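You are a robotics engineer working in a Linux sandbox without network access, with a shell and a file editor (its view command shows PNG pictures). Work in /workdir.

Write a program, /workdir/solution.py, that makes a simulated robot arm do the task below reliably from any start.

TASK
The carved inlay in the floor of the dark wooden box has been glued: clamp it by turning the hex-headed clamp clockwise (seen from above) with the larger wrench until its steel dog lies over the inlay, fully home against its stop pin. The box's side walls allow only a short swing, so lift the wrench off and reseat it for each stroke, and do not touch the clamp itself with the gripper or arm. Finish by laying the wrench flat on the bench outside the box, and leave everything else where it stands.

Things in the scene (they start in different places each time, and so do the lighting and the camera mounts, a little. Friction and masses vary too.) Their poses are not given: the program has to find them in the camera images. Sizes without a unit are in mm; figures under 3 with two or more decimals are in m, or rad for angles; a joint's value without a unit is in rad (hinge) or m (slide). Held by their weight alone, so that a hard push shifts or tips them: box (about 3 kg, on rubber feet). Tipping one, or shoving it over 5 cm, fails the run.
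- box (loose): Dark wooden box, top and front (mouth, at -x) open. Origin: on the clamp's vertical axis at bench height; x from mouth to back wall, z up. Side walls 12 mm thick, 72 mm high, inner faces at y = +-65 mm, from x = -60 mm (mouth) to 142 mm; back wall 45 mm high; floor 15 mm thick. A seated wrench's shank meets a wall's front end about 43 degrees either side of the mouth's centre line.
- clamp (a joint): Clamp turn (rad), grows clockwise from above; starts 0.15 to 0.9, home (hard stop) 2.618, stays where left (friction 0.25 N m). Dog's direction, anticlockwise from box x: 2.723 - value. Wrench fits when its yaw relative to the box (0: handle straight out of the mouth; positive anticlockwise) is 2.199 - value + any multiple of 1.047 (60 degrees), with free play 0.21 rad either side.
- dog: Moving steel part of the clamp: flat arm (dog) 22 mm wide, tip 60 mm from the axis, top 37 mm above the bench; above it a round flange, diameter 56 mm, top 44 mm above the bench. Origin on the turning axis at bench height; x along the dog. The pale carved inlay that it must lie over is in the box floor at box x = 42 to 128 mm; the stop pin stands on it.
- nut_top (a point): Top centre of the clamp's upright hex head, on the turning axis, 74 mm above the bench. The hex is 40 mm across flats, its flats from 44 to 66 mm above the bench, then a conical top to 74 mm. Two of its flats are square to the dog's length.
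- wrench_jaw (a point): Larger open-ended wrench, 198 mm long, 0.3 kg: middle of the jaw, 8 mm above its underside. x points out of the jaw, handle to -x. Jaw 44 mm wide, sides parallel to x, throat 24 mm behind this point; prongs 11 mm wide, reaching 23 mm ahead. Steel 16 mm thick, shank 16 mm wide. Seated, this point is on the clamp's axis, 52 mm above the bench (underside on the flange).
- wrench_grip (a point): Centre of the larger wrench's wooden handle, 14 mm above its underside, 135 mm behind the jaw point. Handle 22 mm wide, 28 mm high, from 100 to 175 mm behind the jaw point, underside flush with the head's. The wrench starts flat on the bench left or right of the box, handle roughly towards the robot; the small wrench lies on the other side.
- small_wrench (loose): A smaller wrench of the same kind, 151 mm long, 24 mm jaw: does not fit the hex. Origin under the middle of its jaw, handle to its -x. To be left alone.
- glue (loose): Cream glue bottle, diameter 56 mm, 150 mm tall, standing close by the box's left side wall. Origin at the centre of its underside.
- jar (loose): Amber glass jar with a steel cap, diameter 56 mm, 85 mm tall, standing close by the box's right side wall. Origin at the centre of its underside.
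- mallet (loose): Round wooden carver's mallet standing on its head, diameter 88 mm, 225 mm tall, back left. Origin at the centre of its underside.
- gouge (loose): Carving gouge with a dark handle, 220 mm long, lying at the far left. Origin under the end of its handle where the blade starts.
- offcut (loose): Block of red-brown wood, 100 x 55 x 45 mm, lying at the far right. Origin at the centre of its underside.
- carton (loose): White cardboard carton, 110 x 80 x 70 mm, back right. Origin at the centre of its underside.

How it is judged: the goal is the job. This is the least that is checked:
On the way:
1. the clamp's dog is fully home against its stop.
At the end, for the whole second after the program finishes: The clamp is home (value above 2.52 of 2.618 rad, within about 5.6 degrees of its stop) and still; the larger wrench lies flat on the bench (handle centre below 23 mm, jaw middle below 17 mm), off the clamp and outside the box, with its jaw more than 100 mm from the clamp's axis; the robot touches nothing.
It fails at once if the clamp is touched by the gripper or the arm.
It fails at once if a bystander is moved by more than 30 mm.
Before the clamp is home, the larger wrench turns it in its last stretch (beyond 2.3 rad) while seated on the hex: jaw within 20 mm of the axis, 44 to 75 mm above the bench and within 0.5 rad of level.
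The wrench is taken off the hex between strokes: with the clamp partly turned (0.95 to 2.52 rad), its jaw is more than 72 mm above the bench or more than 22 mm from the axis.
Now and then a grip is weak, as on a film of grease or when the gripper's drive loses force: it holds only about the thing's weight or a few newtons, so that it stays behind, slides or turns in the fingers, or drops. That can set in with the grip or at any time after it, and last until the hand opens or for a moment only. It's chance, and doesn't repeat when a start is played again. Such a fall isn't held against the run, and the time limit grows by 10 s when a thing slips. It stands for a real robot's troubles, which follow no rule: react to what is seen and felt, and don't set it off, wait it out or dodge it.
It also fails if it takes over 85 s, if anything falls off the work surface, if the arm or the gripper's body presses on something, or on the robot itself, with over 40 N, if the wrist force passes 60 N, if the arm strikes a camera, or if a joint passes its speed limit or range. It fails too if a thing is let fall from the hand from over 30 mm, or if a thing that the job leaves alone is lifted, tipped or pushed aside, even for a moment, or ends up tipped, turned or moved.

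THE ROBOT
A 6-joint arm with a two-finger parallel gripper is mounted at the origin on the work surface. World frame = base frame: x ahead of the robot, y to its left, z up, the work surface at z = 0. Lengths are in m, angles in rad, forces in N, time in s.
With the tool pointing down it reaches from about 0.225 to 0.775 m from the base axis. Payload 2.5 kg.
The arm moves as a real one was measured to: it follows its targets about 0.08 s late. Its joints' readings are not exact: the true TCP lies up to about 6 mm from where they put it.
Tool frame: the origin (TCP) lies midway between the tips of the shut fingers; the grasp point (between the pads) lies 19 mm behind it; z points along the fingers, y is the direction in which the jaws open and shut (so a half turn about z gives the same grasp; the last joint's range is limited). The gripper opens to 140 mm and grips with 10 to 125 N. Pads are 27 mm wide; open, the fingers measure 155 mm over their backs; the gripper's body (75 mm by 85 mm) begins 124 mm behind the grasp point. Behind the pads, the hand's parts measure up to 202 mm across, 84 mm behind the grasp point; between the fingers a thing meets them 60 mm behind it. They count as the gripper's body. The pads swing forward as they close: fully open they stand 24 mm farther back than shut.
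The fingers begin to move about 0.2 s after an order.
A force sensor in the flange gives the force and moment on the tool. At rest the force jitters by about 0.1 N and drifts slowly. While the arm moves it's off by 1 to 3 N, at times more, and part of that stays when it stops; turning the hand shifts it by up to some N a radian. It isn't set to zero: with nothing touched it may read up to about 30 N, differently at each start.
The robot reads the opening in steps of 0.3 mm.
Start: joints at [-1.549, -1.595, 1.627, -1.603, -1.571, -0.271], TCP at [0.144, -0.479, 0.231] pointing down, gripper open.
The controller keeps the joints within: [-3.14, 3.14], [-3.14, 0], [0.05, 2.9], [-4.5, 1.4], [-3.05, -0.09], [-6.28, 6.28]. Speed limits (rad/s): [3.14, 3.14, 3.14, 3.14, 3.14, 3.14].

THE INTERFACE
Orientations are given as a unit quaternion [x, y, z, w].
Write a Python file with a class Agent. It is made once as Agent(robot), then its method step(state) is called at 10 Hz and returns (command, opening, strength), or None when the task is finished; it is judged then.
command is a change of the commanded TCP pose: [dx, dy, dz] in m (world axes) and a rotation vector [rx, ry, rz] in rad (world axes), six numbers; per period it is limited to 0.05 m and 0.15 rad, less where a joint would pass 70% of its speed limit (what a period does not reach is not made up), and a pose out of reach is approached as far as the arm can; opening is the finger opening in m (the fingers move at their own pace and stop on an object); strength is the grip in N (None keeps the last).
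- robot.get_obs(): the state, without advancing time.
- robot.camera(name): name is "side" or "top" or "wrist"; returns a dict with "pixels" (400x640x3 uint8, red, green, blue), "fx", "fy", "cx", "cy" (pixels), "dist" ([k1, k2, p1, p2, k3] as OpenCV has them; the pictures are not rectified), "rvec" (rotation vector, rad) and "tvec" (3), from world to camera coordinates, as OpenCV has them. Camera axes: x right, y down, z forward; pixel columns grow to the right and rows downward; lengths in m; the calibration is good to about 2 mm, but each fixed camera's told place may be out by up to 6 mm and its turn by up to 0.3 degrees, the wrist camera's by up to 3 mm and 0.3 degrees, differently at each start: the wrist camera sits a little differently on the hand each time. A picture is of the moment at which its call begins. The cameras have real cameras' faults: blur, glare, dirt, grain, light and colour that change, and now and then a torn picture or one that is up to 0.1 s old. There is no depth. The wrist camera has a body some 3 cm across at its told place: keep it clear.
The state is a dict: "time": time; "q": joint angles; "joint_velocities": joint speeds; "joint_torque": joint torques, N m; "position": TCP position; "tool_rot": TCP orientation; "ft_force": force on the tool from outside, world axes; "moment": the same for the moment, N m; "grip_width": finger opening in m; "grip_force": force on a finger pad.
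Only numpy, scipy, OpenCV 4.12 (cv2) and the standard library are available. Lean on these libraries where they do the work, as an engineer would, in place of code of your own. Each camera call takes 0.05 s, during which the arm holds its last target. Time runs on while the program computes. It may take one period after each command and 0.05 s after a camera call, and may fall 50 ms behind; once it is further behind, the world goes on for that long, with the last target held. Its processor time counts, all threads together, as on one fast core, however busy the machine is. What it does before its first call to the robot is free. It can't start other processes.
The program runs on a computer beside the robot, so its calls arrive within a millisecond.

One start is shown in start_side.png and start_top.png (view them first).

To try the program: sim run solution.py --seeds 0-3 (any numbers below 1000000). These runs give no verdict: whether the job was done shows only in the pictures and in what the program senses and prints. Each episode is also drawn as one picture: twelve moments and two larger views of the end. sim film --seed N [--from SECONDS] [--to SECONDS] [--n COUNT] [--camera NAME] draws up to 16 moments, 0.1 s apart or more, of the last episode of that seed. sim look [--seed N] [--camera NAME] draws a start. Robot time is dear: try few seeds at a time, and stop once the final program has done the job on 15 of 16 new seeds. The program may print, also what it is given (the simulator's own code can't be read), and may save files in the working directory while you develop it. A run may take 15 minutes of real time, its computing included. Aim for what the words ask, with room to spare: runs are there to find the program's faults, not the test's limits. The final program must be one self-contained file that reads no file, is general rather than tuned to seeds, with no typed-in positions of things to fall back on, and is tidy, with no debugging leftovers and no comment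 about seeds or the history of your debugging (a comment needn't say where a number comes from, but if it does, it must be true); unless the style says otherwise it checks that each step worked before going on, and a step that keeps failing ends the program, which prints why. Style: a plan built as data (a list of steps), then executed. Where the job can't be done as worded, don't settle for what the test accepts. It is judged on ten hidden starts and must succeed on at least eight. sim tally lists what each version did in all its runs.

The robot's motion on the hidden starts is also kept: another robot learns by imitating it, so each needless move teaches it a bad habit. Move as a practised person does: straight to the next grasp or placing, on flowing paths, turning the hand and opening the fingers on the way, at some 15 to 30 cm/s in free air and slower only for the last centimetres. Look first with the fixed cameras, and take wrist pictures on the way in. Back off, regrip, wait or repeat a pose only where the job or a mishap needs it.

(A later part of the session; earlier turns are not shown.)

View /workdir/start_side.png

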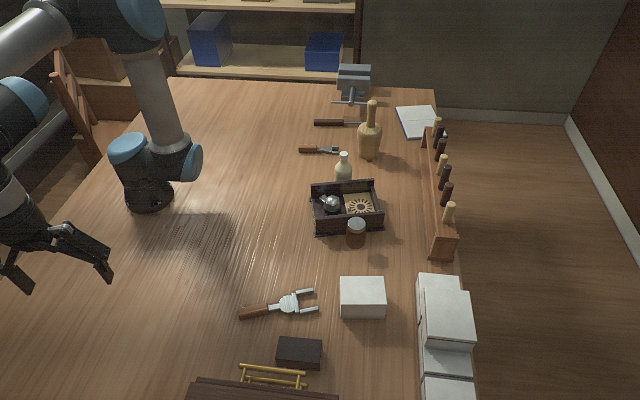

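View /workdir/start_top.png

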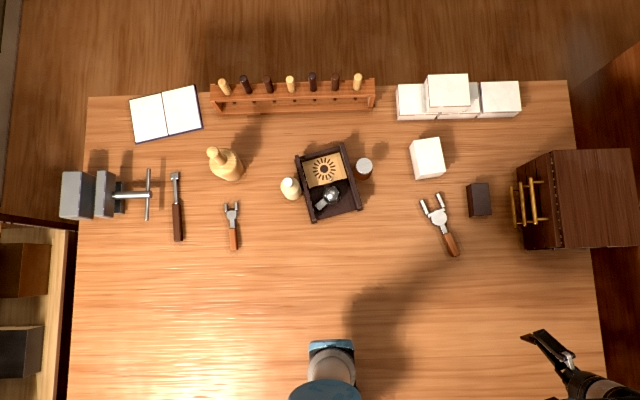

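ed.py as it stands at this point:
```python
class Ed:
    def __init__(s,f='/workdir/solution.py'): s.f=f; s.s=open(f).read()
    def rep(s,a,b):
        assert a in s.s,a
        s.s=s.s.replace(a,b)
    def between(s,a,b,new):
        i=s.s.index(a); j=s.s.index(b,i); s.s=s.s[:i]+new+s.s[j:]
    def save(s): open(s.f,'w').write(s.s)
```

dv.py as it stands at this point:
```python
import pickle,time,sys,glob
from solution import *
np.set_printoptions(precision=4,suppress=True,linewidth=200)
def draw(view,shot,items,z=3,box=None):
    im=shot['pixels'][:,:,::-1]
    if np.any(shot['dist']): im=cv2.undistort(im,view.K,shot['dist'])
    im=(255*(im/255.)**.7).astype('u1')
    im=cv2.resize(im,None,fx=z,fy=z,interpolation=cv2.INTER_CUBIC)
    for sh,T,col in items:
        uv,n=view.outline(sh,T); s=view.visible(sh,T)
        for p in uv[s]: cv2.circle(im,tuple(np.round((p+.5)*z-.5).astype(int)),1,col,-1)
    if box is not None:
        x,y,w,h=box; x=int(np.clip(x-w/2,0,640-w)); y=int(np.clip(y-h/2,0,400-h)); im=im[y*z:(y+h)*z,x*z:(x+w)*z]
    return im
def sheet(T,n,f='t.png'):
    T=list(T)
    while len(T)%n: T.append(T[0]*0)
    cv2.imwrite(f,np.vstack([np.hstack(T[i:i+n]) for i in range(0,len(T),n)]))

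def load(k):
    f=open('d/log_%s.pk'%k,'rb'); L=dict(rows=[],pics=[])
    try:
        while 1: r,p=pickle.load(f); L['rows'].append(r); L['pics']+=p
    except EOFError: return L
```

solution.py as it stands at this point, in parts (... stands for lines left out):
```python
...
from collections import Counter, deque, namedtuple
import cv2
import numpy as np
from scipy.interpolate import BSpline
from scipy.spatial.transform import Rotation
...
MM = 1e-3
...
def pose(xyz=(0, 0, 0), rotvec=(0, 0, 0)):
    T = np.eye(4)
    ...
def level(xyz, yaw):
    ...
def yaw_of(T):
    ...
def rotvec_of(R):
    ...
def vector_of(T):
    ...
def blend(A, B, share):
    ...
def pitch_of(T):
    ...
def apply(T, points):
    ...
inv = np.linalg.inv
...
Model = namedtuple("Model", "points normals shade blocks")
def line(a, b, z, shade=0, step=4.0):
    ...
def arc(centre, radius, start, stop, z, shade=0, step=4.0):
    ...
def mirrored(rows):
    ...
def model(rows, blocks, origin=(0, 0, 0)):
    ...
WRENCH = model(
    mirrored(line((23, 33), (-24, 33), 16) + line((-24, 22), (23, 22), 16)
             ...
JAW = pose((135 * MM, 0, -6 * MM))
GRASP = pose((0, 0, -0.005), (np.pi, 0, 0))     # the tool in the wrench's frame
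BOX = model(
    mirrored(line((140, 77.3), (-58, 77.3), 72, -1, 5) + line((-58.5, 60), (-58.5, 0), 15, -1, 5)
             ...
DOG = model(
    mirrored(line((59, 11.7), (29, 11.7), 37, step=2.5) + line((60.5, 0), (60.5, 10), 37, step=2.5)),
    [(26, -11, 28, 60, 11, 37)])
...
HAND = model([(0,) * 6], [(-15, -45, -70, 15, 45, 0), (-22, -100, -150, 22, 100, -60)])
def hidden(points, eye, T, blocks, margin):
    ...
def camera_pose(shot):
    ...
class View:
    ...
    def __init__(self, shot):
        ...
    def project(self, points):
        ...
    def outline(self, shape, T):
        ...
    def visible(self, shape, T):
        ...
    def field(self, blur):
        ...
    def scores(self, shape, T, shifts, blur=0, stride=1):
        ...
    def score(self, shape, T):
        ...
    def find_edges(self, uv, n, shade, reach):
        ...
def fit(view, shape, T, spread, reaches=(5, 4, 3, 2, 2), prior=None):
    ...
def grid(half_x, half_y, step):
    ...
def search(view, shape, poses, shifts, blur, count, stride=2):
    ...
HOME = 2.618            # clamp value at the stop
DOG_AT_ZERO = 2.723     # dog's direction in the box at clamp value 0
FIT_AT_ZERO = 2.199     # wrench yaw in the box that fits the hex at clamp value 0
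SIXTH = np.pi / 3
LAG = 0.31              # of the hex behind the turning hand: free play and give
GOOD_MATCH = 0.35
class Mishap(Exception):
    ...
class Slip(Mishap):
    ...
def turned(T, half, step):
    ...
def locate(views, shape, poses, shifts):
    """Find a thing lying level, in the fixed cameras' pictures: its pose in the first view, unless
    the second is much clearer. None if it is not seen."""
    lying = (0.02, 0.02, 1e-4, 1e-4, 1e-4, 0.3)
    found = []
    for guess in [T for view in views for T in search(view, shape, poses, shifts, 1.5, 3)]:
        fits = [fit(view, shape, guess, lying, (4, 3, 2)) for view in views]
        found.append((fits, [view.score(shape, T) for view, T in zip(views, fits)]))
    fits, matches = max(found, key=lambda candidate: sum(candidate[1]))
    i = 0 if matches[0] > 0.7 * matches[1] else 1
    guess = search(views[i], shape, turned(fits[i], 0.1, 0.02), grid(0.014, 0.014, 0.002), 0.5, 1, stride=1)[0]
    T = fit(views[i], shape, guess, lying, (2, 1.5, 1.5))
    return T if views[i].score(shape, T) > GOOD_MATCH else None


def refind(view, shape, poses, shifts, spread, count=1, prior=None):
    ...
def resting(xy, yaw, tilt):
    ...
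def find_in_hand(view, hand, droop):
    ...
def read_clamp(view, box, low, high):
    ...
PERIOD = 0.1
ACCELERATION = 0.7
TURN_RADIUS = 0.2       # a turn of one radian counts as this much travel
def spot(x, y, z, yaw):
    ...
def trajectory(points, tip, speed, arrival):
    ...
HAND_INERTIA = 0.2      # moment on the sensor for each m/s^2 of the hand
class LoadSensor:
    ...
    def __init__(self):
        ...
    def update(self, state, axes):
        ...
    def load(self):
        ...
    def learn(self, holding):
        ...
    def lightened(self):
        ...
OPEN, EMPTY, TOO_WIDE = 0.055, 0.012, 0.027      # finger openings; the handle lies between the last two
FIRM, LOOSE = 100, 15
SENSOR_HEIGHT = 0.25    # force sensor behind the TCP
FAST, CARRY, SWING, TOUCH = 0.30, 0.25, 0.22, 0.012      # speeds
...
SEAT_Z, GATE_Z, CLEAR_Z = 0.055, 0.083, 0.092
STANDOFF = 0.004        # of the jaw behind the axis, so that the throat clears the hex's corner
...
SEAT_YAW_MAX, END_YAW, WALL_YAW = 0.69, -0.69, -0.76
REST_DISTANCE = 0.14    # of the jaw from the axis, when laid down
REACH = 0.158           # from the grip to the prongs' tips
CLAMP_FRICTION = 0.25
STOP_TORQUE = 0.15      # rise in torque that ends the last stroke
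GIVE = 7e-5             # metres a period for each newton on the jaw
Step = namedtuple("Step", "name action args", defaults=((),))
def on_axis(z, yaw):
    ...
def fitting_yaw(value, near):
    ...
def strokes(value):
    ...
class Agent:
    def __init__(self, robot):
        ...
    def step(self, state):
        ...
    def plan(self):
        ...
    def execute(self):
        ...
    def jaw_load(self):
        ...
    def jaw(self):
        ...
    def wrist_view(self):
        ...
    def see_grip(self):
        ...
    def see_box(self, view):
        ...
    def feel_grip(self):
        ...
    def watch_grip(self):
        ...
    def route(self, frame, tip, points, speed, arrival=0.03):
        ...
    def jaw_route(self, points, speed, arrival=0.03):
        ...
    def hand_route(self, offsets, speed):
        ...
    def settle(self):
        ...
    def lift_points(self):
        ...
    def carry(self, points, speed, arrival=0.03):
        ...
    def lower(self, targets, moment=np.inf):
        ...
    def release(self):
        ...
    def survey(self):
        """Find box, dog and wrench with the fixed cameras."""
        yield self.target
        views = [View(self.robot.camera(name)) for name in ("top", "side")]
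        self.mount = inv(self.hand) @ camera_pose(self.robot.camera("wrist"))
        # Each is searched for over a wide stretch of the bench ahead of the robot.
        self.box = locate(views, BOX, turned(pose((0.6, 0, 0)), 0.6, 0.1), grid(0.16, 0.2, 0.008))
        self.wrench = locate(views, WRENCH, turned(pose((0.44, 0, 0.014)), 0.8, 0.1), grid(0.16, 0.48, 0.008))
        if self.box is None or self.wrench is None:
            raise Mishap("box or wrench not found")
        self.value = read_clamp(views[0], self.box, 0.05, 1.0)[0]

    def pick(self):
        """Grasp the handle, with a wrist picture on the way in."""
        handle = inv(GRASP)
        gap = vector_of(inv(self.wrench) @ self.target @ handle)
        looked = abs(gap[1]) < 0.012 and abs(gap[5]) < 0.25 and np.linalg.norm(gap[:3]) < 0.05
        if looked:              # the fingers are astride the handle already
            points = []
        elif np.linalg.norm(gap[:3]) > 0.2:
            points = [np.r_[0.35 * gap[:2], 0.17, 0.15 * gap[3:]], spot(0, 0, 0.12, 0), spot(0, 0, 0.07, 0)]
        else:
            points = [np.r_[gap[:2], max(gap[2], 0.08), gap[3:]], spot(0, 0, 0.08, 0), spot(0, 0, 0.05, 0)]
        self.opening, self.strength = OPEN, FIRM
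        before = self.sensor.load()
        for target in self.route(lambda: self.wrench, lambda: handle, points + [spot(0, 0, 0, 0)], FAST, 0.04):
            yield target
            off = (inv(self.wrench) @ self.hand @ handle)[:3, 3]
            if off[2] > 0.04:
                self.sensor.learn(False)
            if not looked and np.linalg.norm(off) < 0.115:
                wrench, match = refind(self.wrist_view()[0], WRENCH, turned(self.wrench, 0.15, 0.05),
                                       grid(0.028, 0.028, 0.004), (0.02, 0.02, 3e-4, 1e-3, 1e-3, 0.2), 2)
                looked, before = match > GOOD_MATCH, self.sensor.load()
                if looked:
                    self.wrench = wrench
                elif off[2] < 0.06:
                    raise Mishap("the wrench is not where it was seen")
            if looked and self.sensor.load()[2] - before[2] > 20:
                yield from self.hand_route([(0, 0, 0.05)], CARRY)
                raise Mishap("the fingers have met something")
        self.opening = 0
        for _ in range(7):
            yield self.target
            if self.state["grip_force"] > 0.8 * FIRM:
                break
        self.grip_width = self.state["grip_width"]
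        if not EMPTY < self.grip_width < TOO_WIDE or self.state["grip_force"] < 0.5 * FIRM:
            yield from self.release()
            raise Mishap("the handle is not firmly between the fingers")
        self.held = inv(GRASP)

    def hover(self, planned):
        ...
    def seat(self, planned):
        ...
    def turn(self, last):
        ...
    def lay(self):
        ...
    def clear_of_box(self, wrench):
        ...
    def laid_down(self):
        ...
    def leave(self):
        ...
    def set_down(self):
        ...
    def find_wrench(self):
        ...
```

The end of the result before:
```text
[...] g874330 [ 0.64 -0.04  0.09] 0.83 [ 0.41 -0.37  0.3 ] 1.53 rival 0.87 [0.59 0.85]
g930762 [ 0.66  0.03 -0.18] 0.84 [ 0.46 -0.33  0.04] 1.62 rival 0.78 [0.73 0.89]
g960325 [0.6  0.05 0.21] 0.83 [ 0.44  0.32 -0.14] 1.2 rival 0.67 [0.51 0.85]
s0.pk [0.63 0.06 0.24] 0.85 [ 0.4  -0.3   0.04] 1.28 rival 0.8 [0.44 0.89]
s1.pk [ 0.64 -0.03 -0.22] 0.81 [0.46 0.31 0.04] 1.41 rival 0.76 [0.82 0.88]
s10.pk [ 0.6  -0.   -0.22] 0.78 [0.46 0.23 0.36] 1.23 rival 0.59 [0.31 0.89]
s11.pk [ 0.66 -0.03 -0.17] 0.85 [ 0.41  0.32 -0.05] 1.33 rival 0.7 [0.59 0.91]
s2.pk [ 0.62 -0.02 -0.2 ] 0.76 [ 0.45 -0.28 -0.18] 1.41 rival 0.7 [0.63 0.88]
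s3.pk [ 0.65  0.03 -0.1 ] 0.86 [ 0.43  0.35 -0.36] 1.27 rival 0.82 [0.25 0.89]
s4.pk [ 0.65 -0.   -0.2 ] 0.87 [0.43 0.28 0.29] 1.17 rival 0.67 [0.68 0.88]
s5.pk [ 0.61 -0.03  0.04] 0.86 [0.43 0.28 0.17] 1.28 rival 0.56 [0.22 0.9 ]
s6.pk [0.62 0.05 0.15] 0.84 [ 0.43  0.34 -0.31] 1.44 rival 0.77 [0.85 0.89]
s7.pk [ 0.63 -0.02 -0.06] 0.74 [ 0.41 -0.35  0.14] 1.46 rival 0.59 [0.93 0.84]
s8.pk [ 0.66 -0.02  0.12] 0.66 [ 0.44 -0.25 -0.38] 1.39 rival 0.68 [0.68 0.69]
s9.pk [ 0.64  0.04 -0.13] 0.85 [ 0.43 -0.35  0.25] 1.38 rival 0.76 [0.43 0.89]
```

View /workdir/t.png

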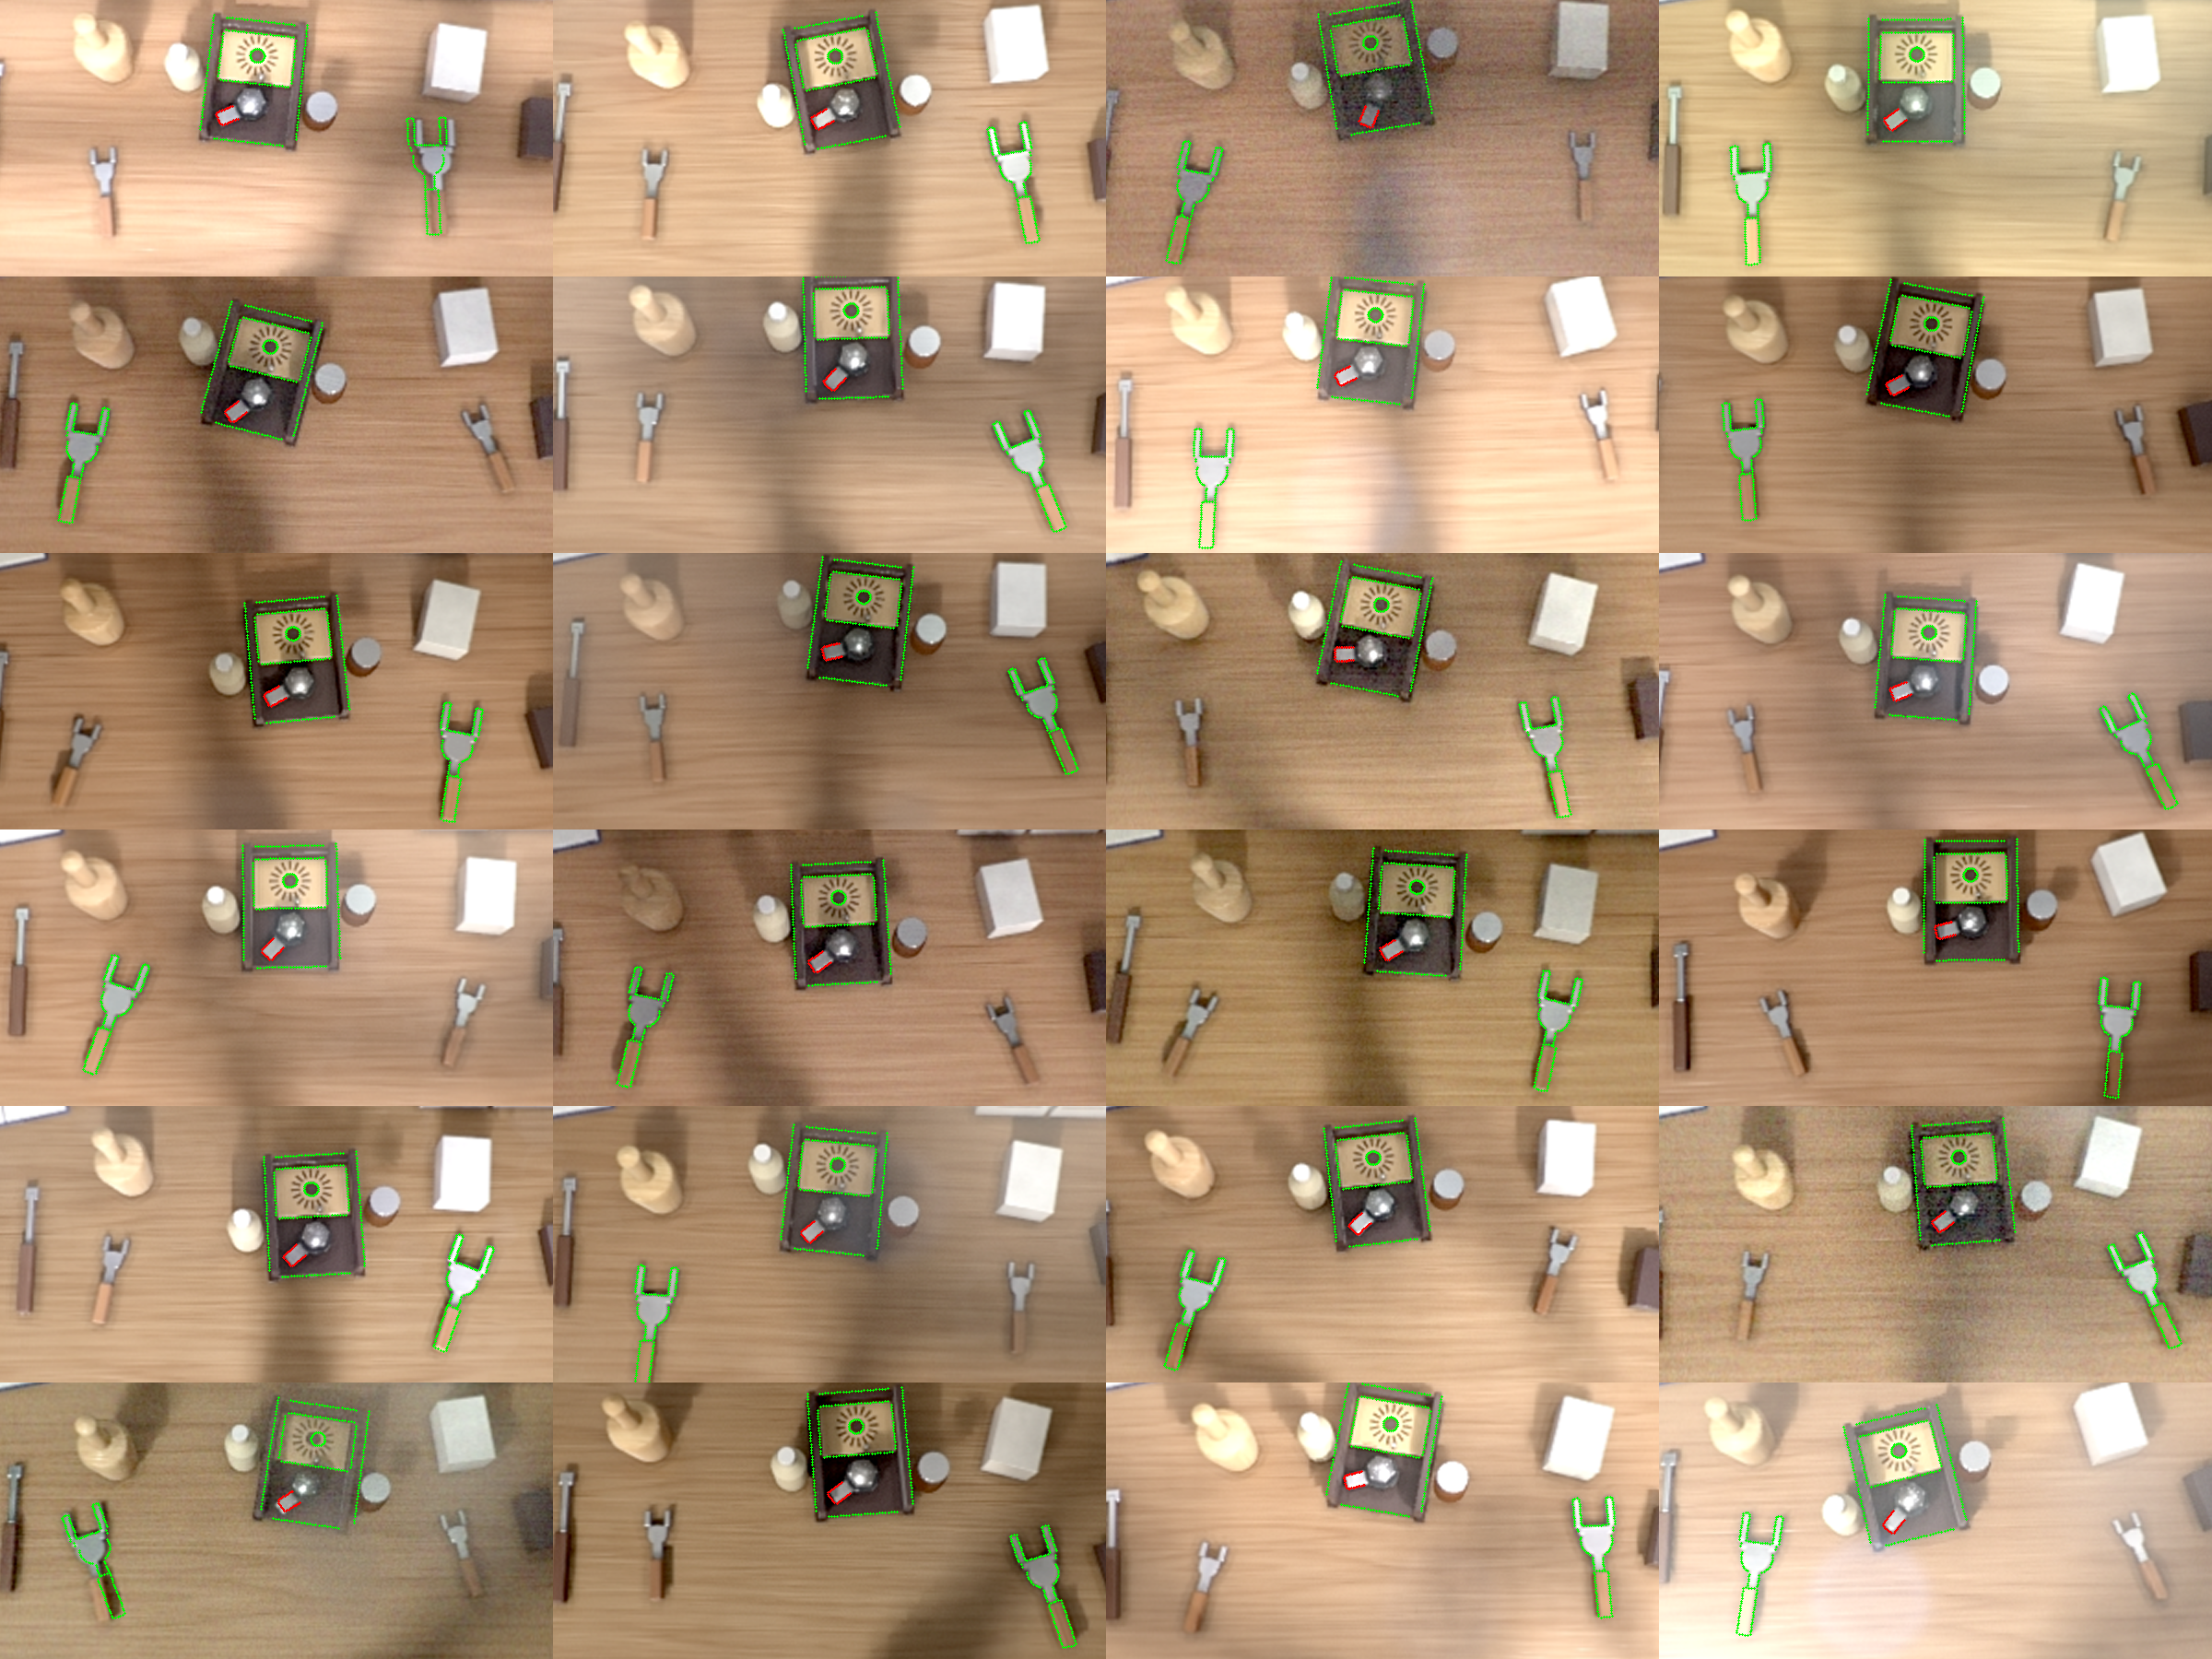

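```bash
cd /workdir; python3 - <<'E'
from ed import Ed
e=Ed(); rep=e.rep; between=e.between
rep('''pictures: its pose in the first view, unless
    the second is much clearer. None if it is not seen."""''','''pictures: (pose, view). That is the first
    view, unless the second is much clearer."""''')
rep('''    return T if views[i].score(shape, T) > GOOD_MATCH else None''','''    if views[i].score(shape, T) < GOOD_MATCH:
        raise Mishap("the box or the wrench is not to be seen")
    return T, views[i]''')
rep("        self.box = locate(","        self.box, view = locate("); rep("        self.wrench = locate(","        self.wrench, _ = locate(")
rep('''        if self.box is None or self.wrench is None:
            raise Mishap("box or wrench not found")
''','')
rep("read_clamp(views[0], self.box","read_clamp(view, self.box")
rep("turned(self.wrench, 0.15, 0.05)","turned(self.wrench, 0.2, 0.05)"); rep("grid(0.028, 0.028, 0.004)","grid(0.032, 0.032, 0.004)")
e.save()
E
awk 'length>120' solution.py; sim run solution.py --seeds 200-207 | grep -v "printed:"
```

```text
seed 200: ran (18.34 s, 0.19 s of it while the program computed)
  peaks (forces smoothed over 0.04 s; joint_speed as a share of its limit): {'wrist_N': 29.06, 'joint_speed': 0.47}
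    Done: the clamp stands at 2.59 rad and the wrench lies on the bench.
seed 201: ran (18.36 s, 0.16 s of it while the program computed)
  peaks (forces smoothed over 0.04 s; joint_speed as a share of its limit): {'wrist_N': 21.96, 'joint_speed': 0.44}
    Done: the clamp stands at 2.60 rad and the wrench lies on the bench.
seed 202: ran (22.01 s, 0.16 s of it while the program computed)
  peaks (forces smoothed over 0.04 s; joint_speed as a share of its limit): {'wrist_N': 8.55, 'joint_speed': 0.45}
    Done: the clamp stands at 2.60 rad and the wrench lies on the bench.
seed 203: ran (18.24 s, 0.19 s of it while the program computed)
  peaks (forces smoothed over 0.04 s; joint_speed as a share of its limit): {'wrist_N': 25.92, 'joint_speed': 0.45}
    Done: the clamp stands at 2.60 rad and the wrench lies on the bench.
seed 204: ran (22.84 s, 0.19 s of it while the program computed)
  peaks (forces smoothed over 0.04 s; joint_speed as a share of its limit): {'wrist_N': 8.43, 'joint_speed': 0.46}
    Done: the clamp stands at 2.59 rad and the wrench lies on the bench.
seed 205: ran (18.05 s, 0.2 s of it while the program computed)
  peaks (forces smoothed over 0.04 s; joint_speed as a share of its limit): {'wrist_N': 9.56, 'joint_speed': 0.43}
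    Done: the clamp stands at 2.60 rad and the wrench lies on the bench.
seed 206: ran (20.02 s, 0.27 s of it while the program computed)
  peaks (forces smoothed over 0.04 s; joint_speed as a share of its limit): {'wrist_N': 18.98, 'joint_speed': 0.43}
    Done: the clamp stands at 2.60 rad and the wrench lies on the bench.
seed 207: ran (17.89 s, 0.19 s of it while the program computed)
  peaks (forces smoothed over 0.04 s; joint_speed as a share of its limit): {'wrist_N': 9.21, 'joint_speed': 0.43}
    Done: the clamp stands at 2.61 rad and the wrench lies on the bench.
seed 200 drawn, picture: /workdir/pics/film_74_200.png
seed 201 drawn, picture: /workdir/pics/film_74_201.png
seed 202 drawn, picture: /workdir/pics/film_74_202.png
seed 203 drawn, picture: /workdir/pics/film_74_203.png
seed 204 drawn, picture: /workdir/pics/film_74_204.png
seed 205 drawn, picture: /workdir/pics/film_74_205.png
seed 206 drawn, picture: /workdir/pics/film_74_206.png
seed 207 drawn, picture: /workdir/pics/film_74_207.png
8 run
```

```bash
cd /workdir; sim run solution.py --seeds 208-215 | grep -v "printed:\|drawn"; sim tally | tail -3; python3 - <<'E'
import cv2,glob,numpy as np
T=[]
for s in range(200,216):
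    im=cv2.imread(sorted(glob.glob(f'pics/film_*_{s}.png'))[-1])[675:,600:]
    c=cv2.resize(im[110:330,160:440],None,fx=1.8,fy=1.8,interpolation=cv2.INTER_CUBIC);cv2.putText(c,str(s),(5,25),0,.8,(0,255,0),2);T.append(c)
cv2.imwrite('t.png',np.vstack([np.hstack(T[i:i+4]) for i in range(0,16,4)]))
E
```

View /workdir/t.png

```text
seed 208: ran (18.03 s, 0.28 s of it while the program computed)
  peaks (forces smoothed over 0.04 s; joint_speed as a share of its limit): {'wrist_N': 8.34, 'joint_speed': 0.43}
    Done: the clamp stands at 2.60 rad and the wrench lies on the bench.
seed 209: ran (21.84 s, 0.19 s of it while the program computed)
  peaks (forces smoothed over 0.04 s; joint_speed as a share of its limit): {'wrist_N': 11.47, 'joint_speed': 0.48}
    Done: the clamp stands at 2.60 rad and the wrench lies on the bench.
seed 210: ran (22.22 s, 0.17 s of it while the program computed)
  peaks (forces smoothed over 0.04 s; joint_speed as a share of its limit): {'wrist_N': 22.8, 'joint_speed': 0.44}
    Done: the clamp stands at 2.60 rad and the wrench lies on the bench.
seed 211: ran (24.37 s, 0.17 s of it while the program computed)
  peaks (forces smoothed over 0.04 s; joint_speed as a share of its limit): {'wrist_N': 19.95, 'joint_speed': 0.44}
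    Done: the clamp stands at 2.60 rad and the wrench lies on the bench.
seed 212: ran (23.72 s, 0.17 s of it while the program computed)
  peaks (forces smoothed over 0.04 s; joint_speed as a share of its limit): {'wrist_N': 7.33, 'joint_speed': 0.43}
    Done: the clamp stands at 2.60 rad and the wrench lies on the bench.
seed 213: ran (17.65 s, 0.2 s of it while the program computed)
  peaks (forces smoothed over 0.04 s; joint_speed as a share of its limit): {'wrist_N': 19.62, 'joint_speed': 0.44}
    Done: the clamp stands at 2.60 rad and the wrench lies on the bench.
seed 214: ran (20.55 s, 0.2 s of it while the program computed)
  peaks (forces smoothed over 0.04 s; joint_speed as a share of its limit): {'wrist_N': 20.73, 'joint_speed': 0.44}
    Done: the clamp stands at 2.60 rad and the wrench lies on the bench.
seed 215: ran (19.75 s, 0.2 s of it while the program computed)
  peaks (forces smoothed over 0.04 s; joint_speed as a share of its limit): {'wrist_N': 21.46, 'joint_speed': 0.43}
    Done: the clamp stands at 2.60 rad and the wrench lies on the bench.
8 run
version 10, dev.py: 3 runs, on seeds 4,10,19; peak wrist force 27 N, highest fall 1 mm, largest shift of a thing to be left alone 0 mm
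version 11, grab.py: 24 runs, on seeds 100-123; peak wrist force 0 N, highest fall 0 mm, largest shift of a thing to be left alone 0 mm
version 12, solution.py as it stands: 16 runs, on seeds 200-215; peak wrist force 29 N, highest fall 2 mm, largest shift of a thing to be left alone 0 mm
```

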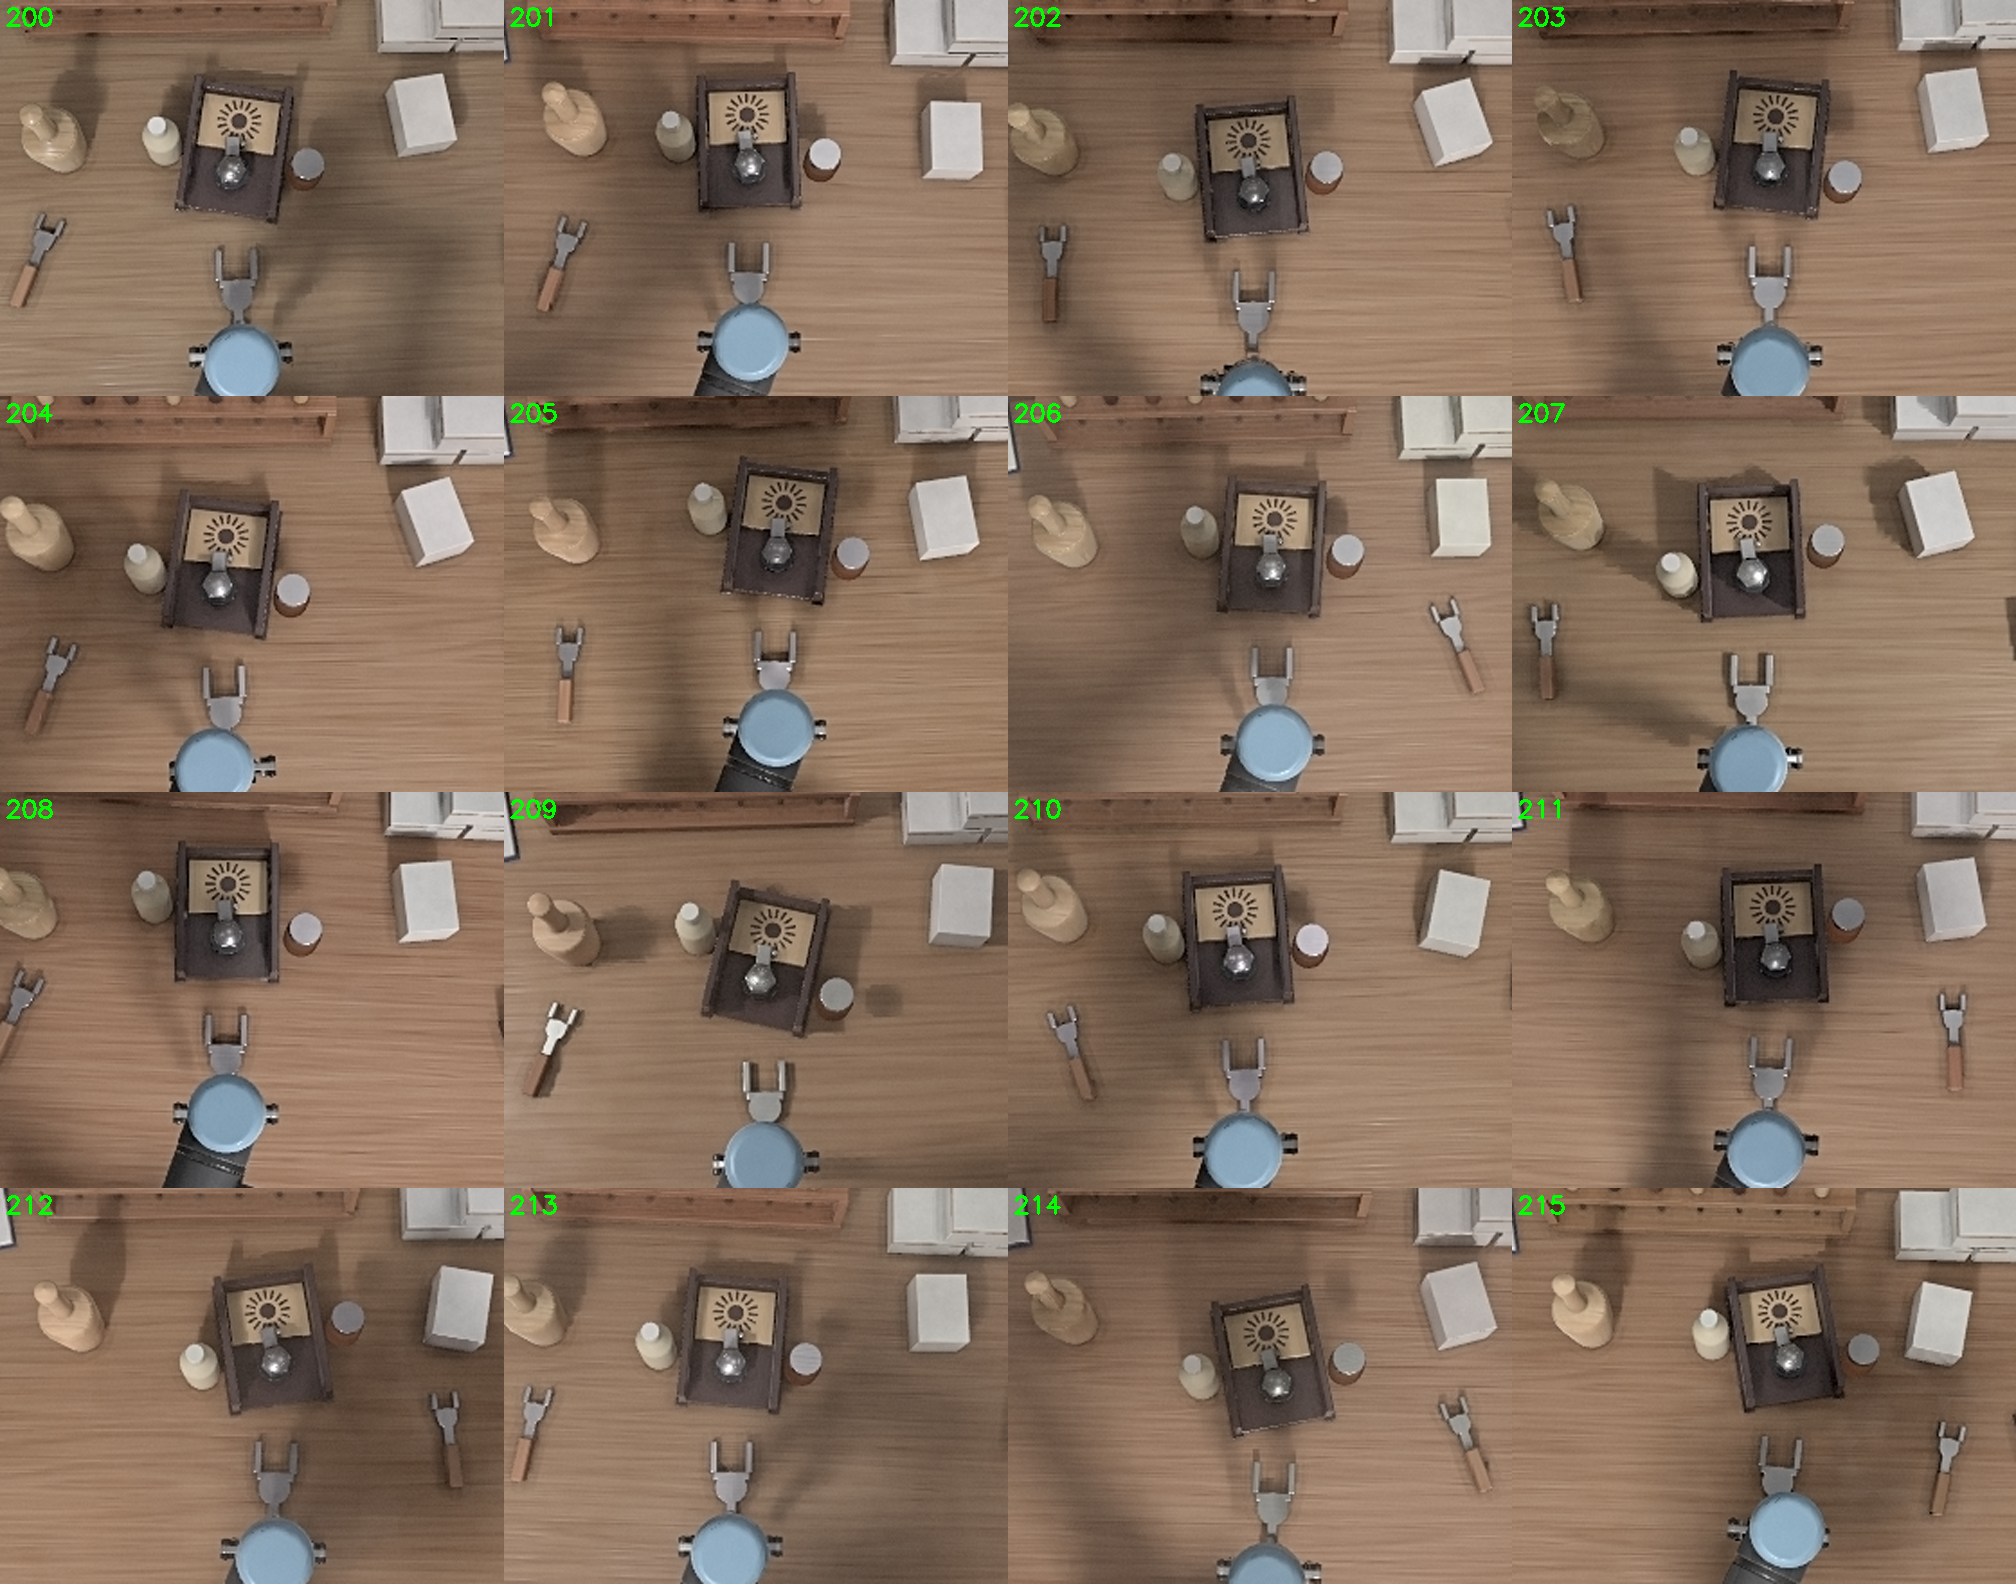

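```bash
cd /workdir; cat > replay.py <<'E'
from dv import *
class Fake:
    def camera(s,n): return s.shot
def drive(a,g,w,close):
    n=0
    for T in g:
        a.target=a.hand=T;n+=1
        a.state=dict(time=n*.1,position=T[:3,3],ft_force=np.zeros(3),moment=np.zeros(3),grip_width=w if a.opening==0 else .055,grip_force=98)
        a.sensor.update(a.state,(T@inv(GRASP))[:3,:3])
    return n
for k in '494319 358397 517275 297027 186628 771679 990421 67283 439621'.split():
    L=load(k)
    for p in L['pics']:
        if p['step'] not in('set_down','find_wrench'): continue
        r=[r for r in L['rows'] if r['t']<=p['t']+.01 and r['held'] is not None][-1]
        a=Agent(Fake());a.robot.shot=p['shot'];a.hand=a.target=p['hand'];a.mount=inv(p['hand'])@camera_pose(p['shot']);a.box=r['box'];a.opening=0
        a.state=dict(time=0,position=a.hand[:3,3],ft_force=np.zeros(3),moment=np.zeros(3),grip_width=.02);a.sensor.update(a.state,np.eye(3))
        if p['step']=='set_down':
            a.held=r['held'];z=a.hand[:3,3].copy();n=drive(a,a.set_down(),.02,0);print(k,'set_down',n,'steps, moved',(a.hand[:3,3]-z).round(3),'z',a.hand[2,3].round(3))
        else:
            a.wrench=r['hand']@r['held'];drive(a,a.find_wrench(),.055,0)
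            print(k,'find',vector_of(a.wrench)[[0,1,2]].round(3),'tilt %.2f'%-pitch_of(a.wrench),'recorded %.2f'%-pitch_of(p['fits'][-1][1]),'laid',a.laid_down())
E
python3 replay.py; mkdir -p dev && mv *.sh b.py dev.py dv.py ed.py ex*.py grab.py inj*.py lg.py replay.py sm.py t?.py v*.py wrap.py t.png w.png d dev/; ls; grep -n "^import\|^from\|open(" solution.py; sim tally | tail -1
```

```text
494319 set_down 33 steps, moved [-0.025  0.006 -0.079] z 0.015
494319 find [0.447 0.092 0.014] tilt 0.00 recorded 0.04 laid False
494319 find [0.39  0.022 0.014] tilt 0.00 recorded 0.03 laid True
358397 set_down 32 steps, moved [-0.003 -0.002 -0.076] z 0.015
358397 find [ 0.549 -0.101  0.025] tilt 0.28 recorded 0.30 laid False
358397 find [ 0.383 -0.008  0.014] tilt 0.00 recorded 0.02 laid True
517275 set_down 26 steps, moved [-0.022 -0.004 -0.077] z 0.015
517275 find [0.31  0.095 0.014] tilt 0.00 recorded 0.06 laid True
517275 find [0.373 0.023 0.014] tilt 0.00 recorded 0.03 laid True
297027 set_down 31 steps, moved [-0.003  0.002 -0.075] z 0.015
297027 find [0.52  0.065 0.024] tilt 0.27 recorded 0.29 laid False
297027 find [ 0.364 -0.004  0.014] tilt 0.00 recorded 0.02 laid True
186628 set_down 19 steps, moved [-0.004  0.    -0.033] z 0.015
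186628 find [ 0.386 -0.021  0.014] tilt 0.00 recorded 0.03 laid True
186628 find [ 0.386 -0.021  0.014] tilt 0.00 recorded 0.03 laid True
771679 set_down 26 steps, moved [-0.024 -0.    -0.073] z 0.015
771679 find [ 0.332 -0.075  0.014] tilt 0.00 recorded 0.02 laid True
771679 find [0.355 0.013 0.014] tilt 0.00 recorded 0.02 laid True
990421 set_down 27 steps, moved [-0.     0.    -0.043] z 0.015
990421 find [0.486 0.001 0.024] tilt 0.27 recorded 0.29 laid False
990421 find [ 0.348 -0.002  0.014] tilt 0.00 recorded 0.03 laid True
67283 find [0.509 0.125 0.025] tilt 0.30 recorded 0.33 laid False
67283 find [0.347 0.028 0.014] tilt 0.00 recorded 0.03 laid True
439621 find [0.399 0.075 0.014] tilt 0.00 recorded 0.10 laid False
439621 find [0.393 0.08  0.014] tilt 0.00 recorded 0.02 laid False
439621 find [ 0.337 -0.002  0.014] tilt 0.00 recorded 0.02 laid True
dev
pics
solution.py
start_side.png
start_top.png
7:from collections import Counter, deque, namedtuple
9:import cv2
10:import numpy as np
11:from scipy.interpolate import BSpline
12:from scipy.spatial.transform import Rotation
version 12, solution.py as it stands: 16 runs, on seeds 200-215; peak wrist force 29 N, highest fall 2 mm, largest shift of a thing to be left alone 0 mm
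```

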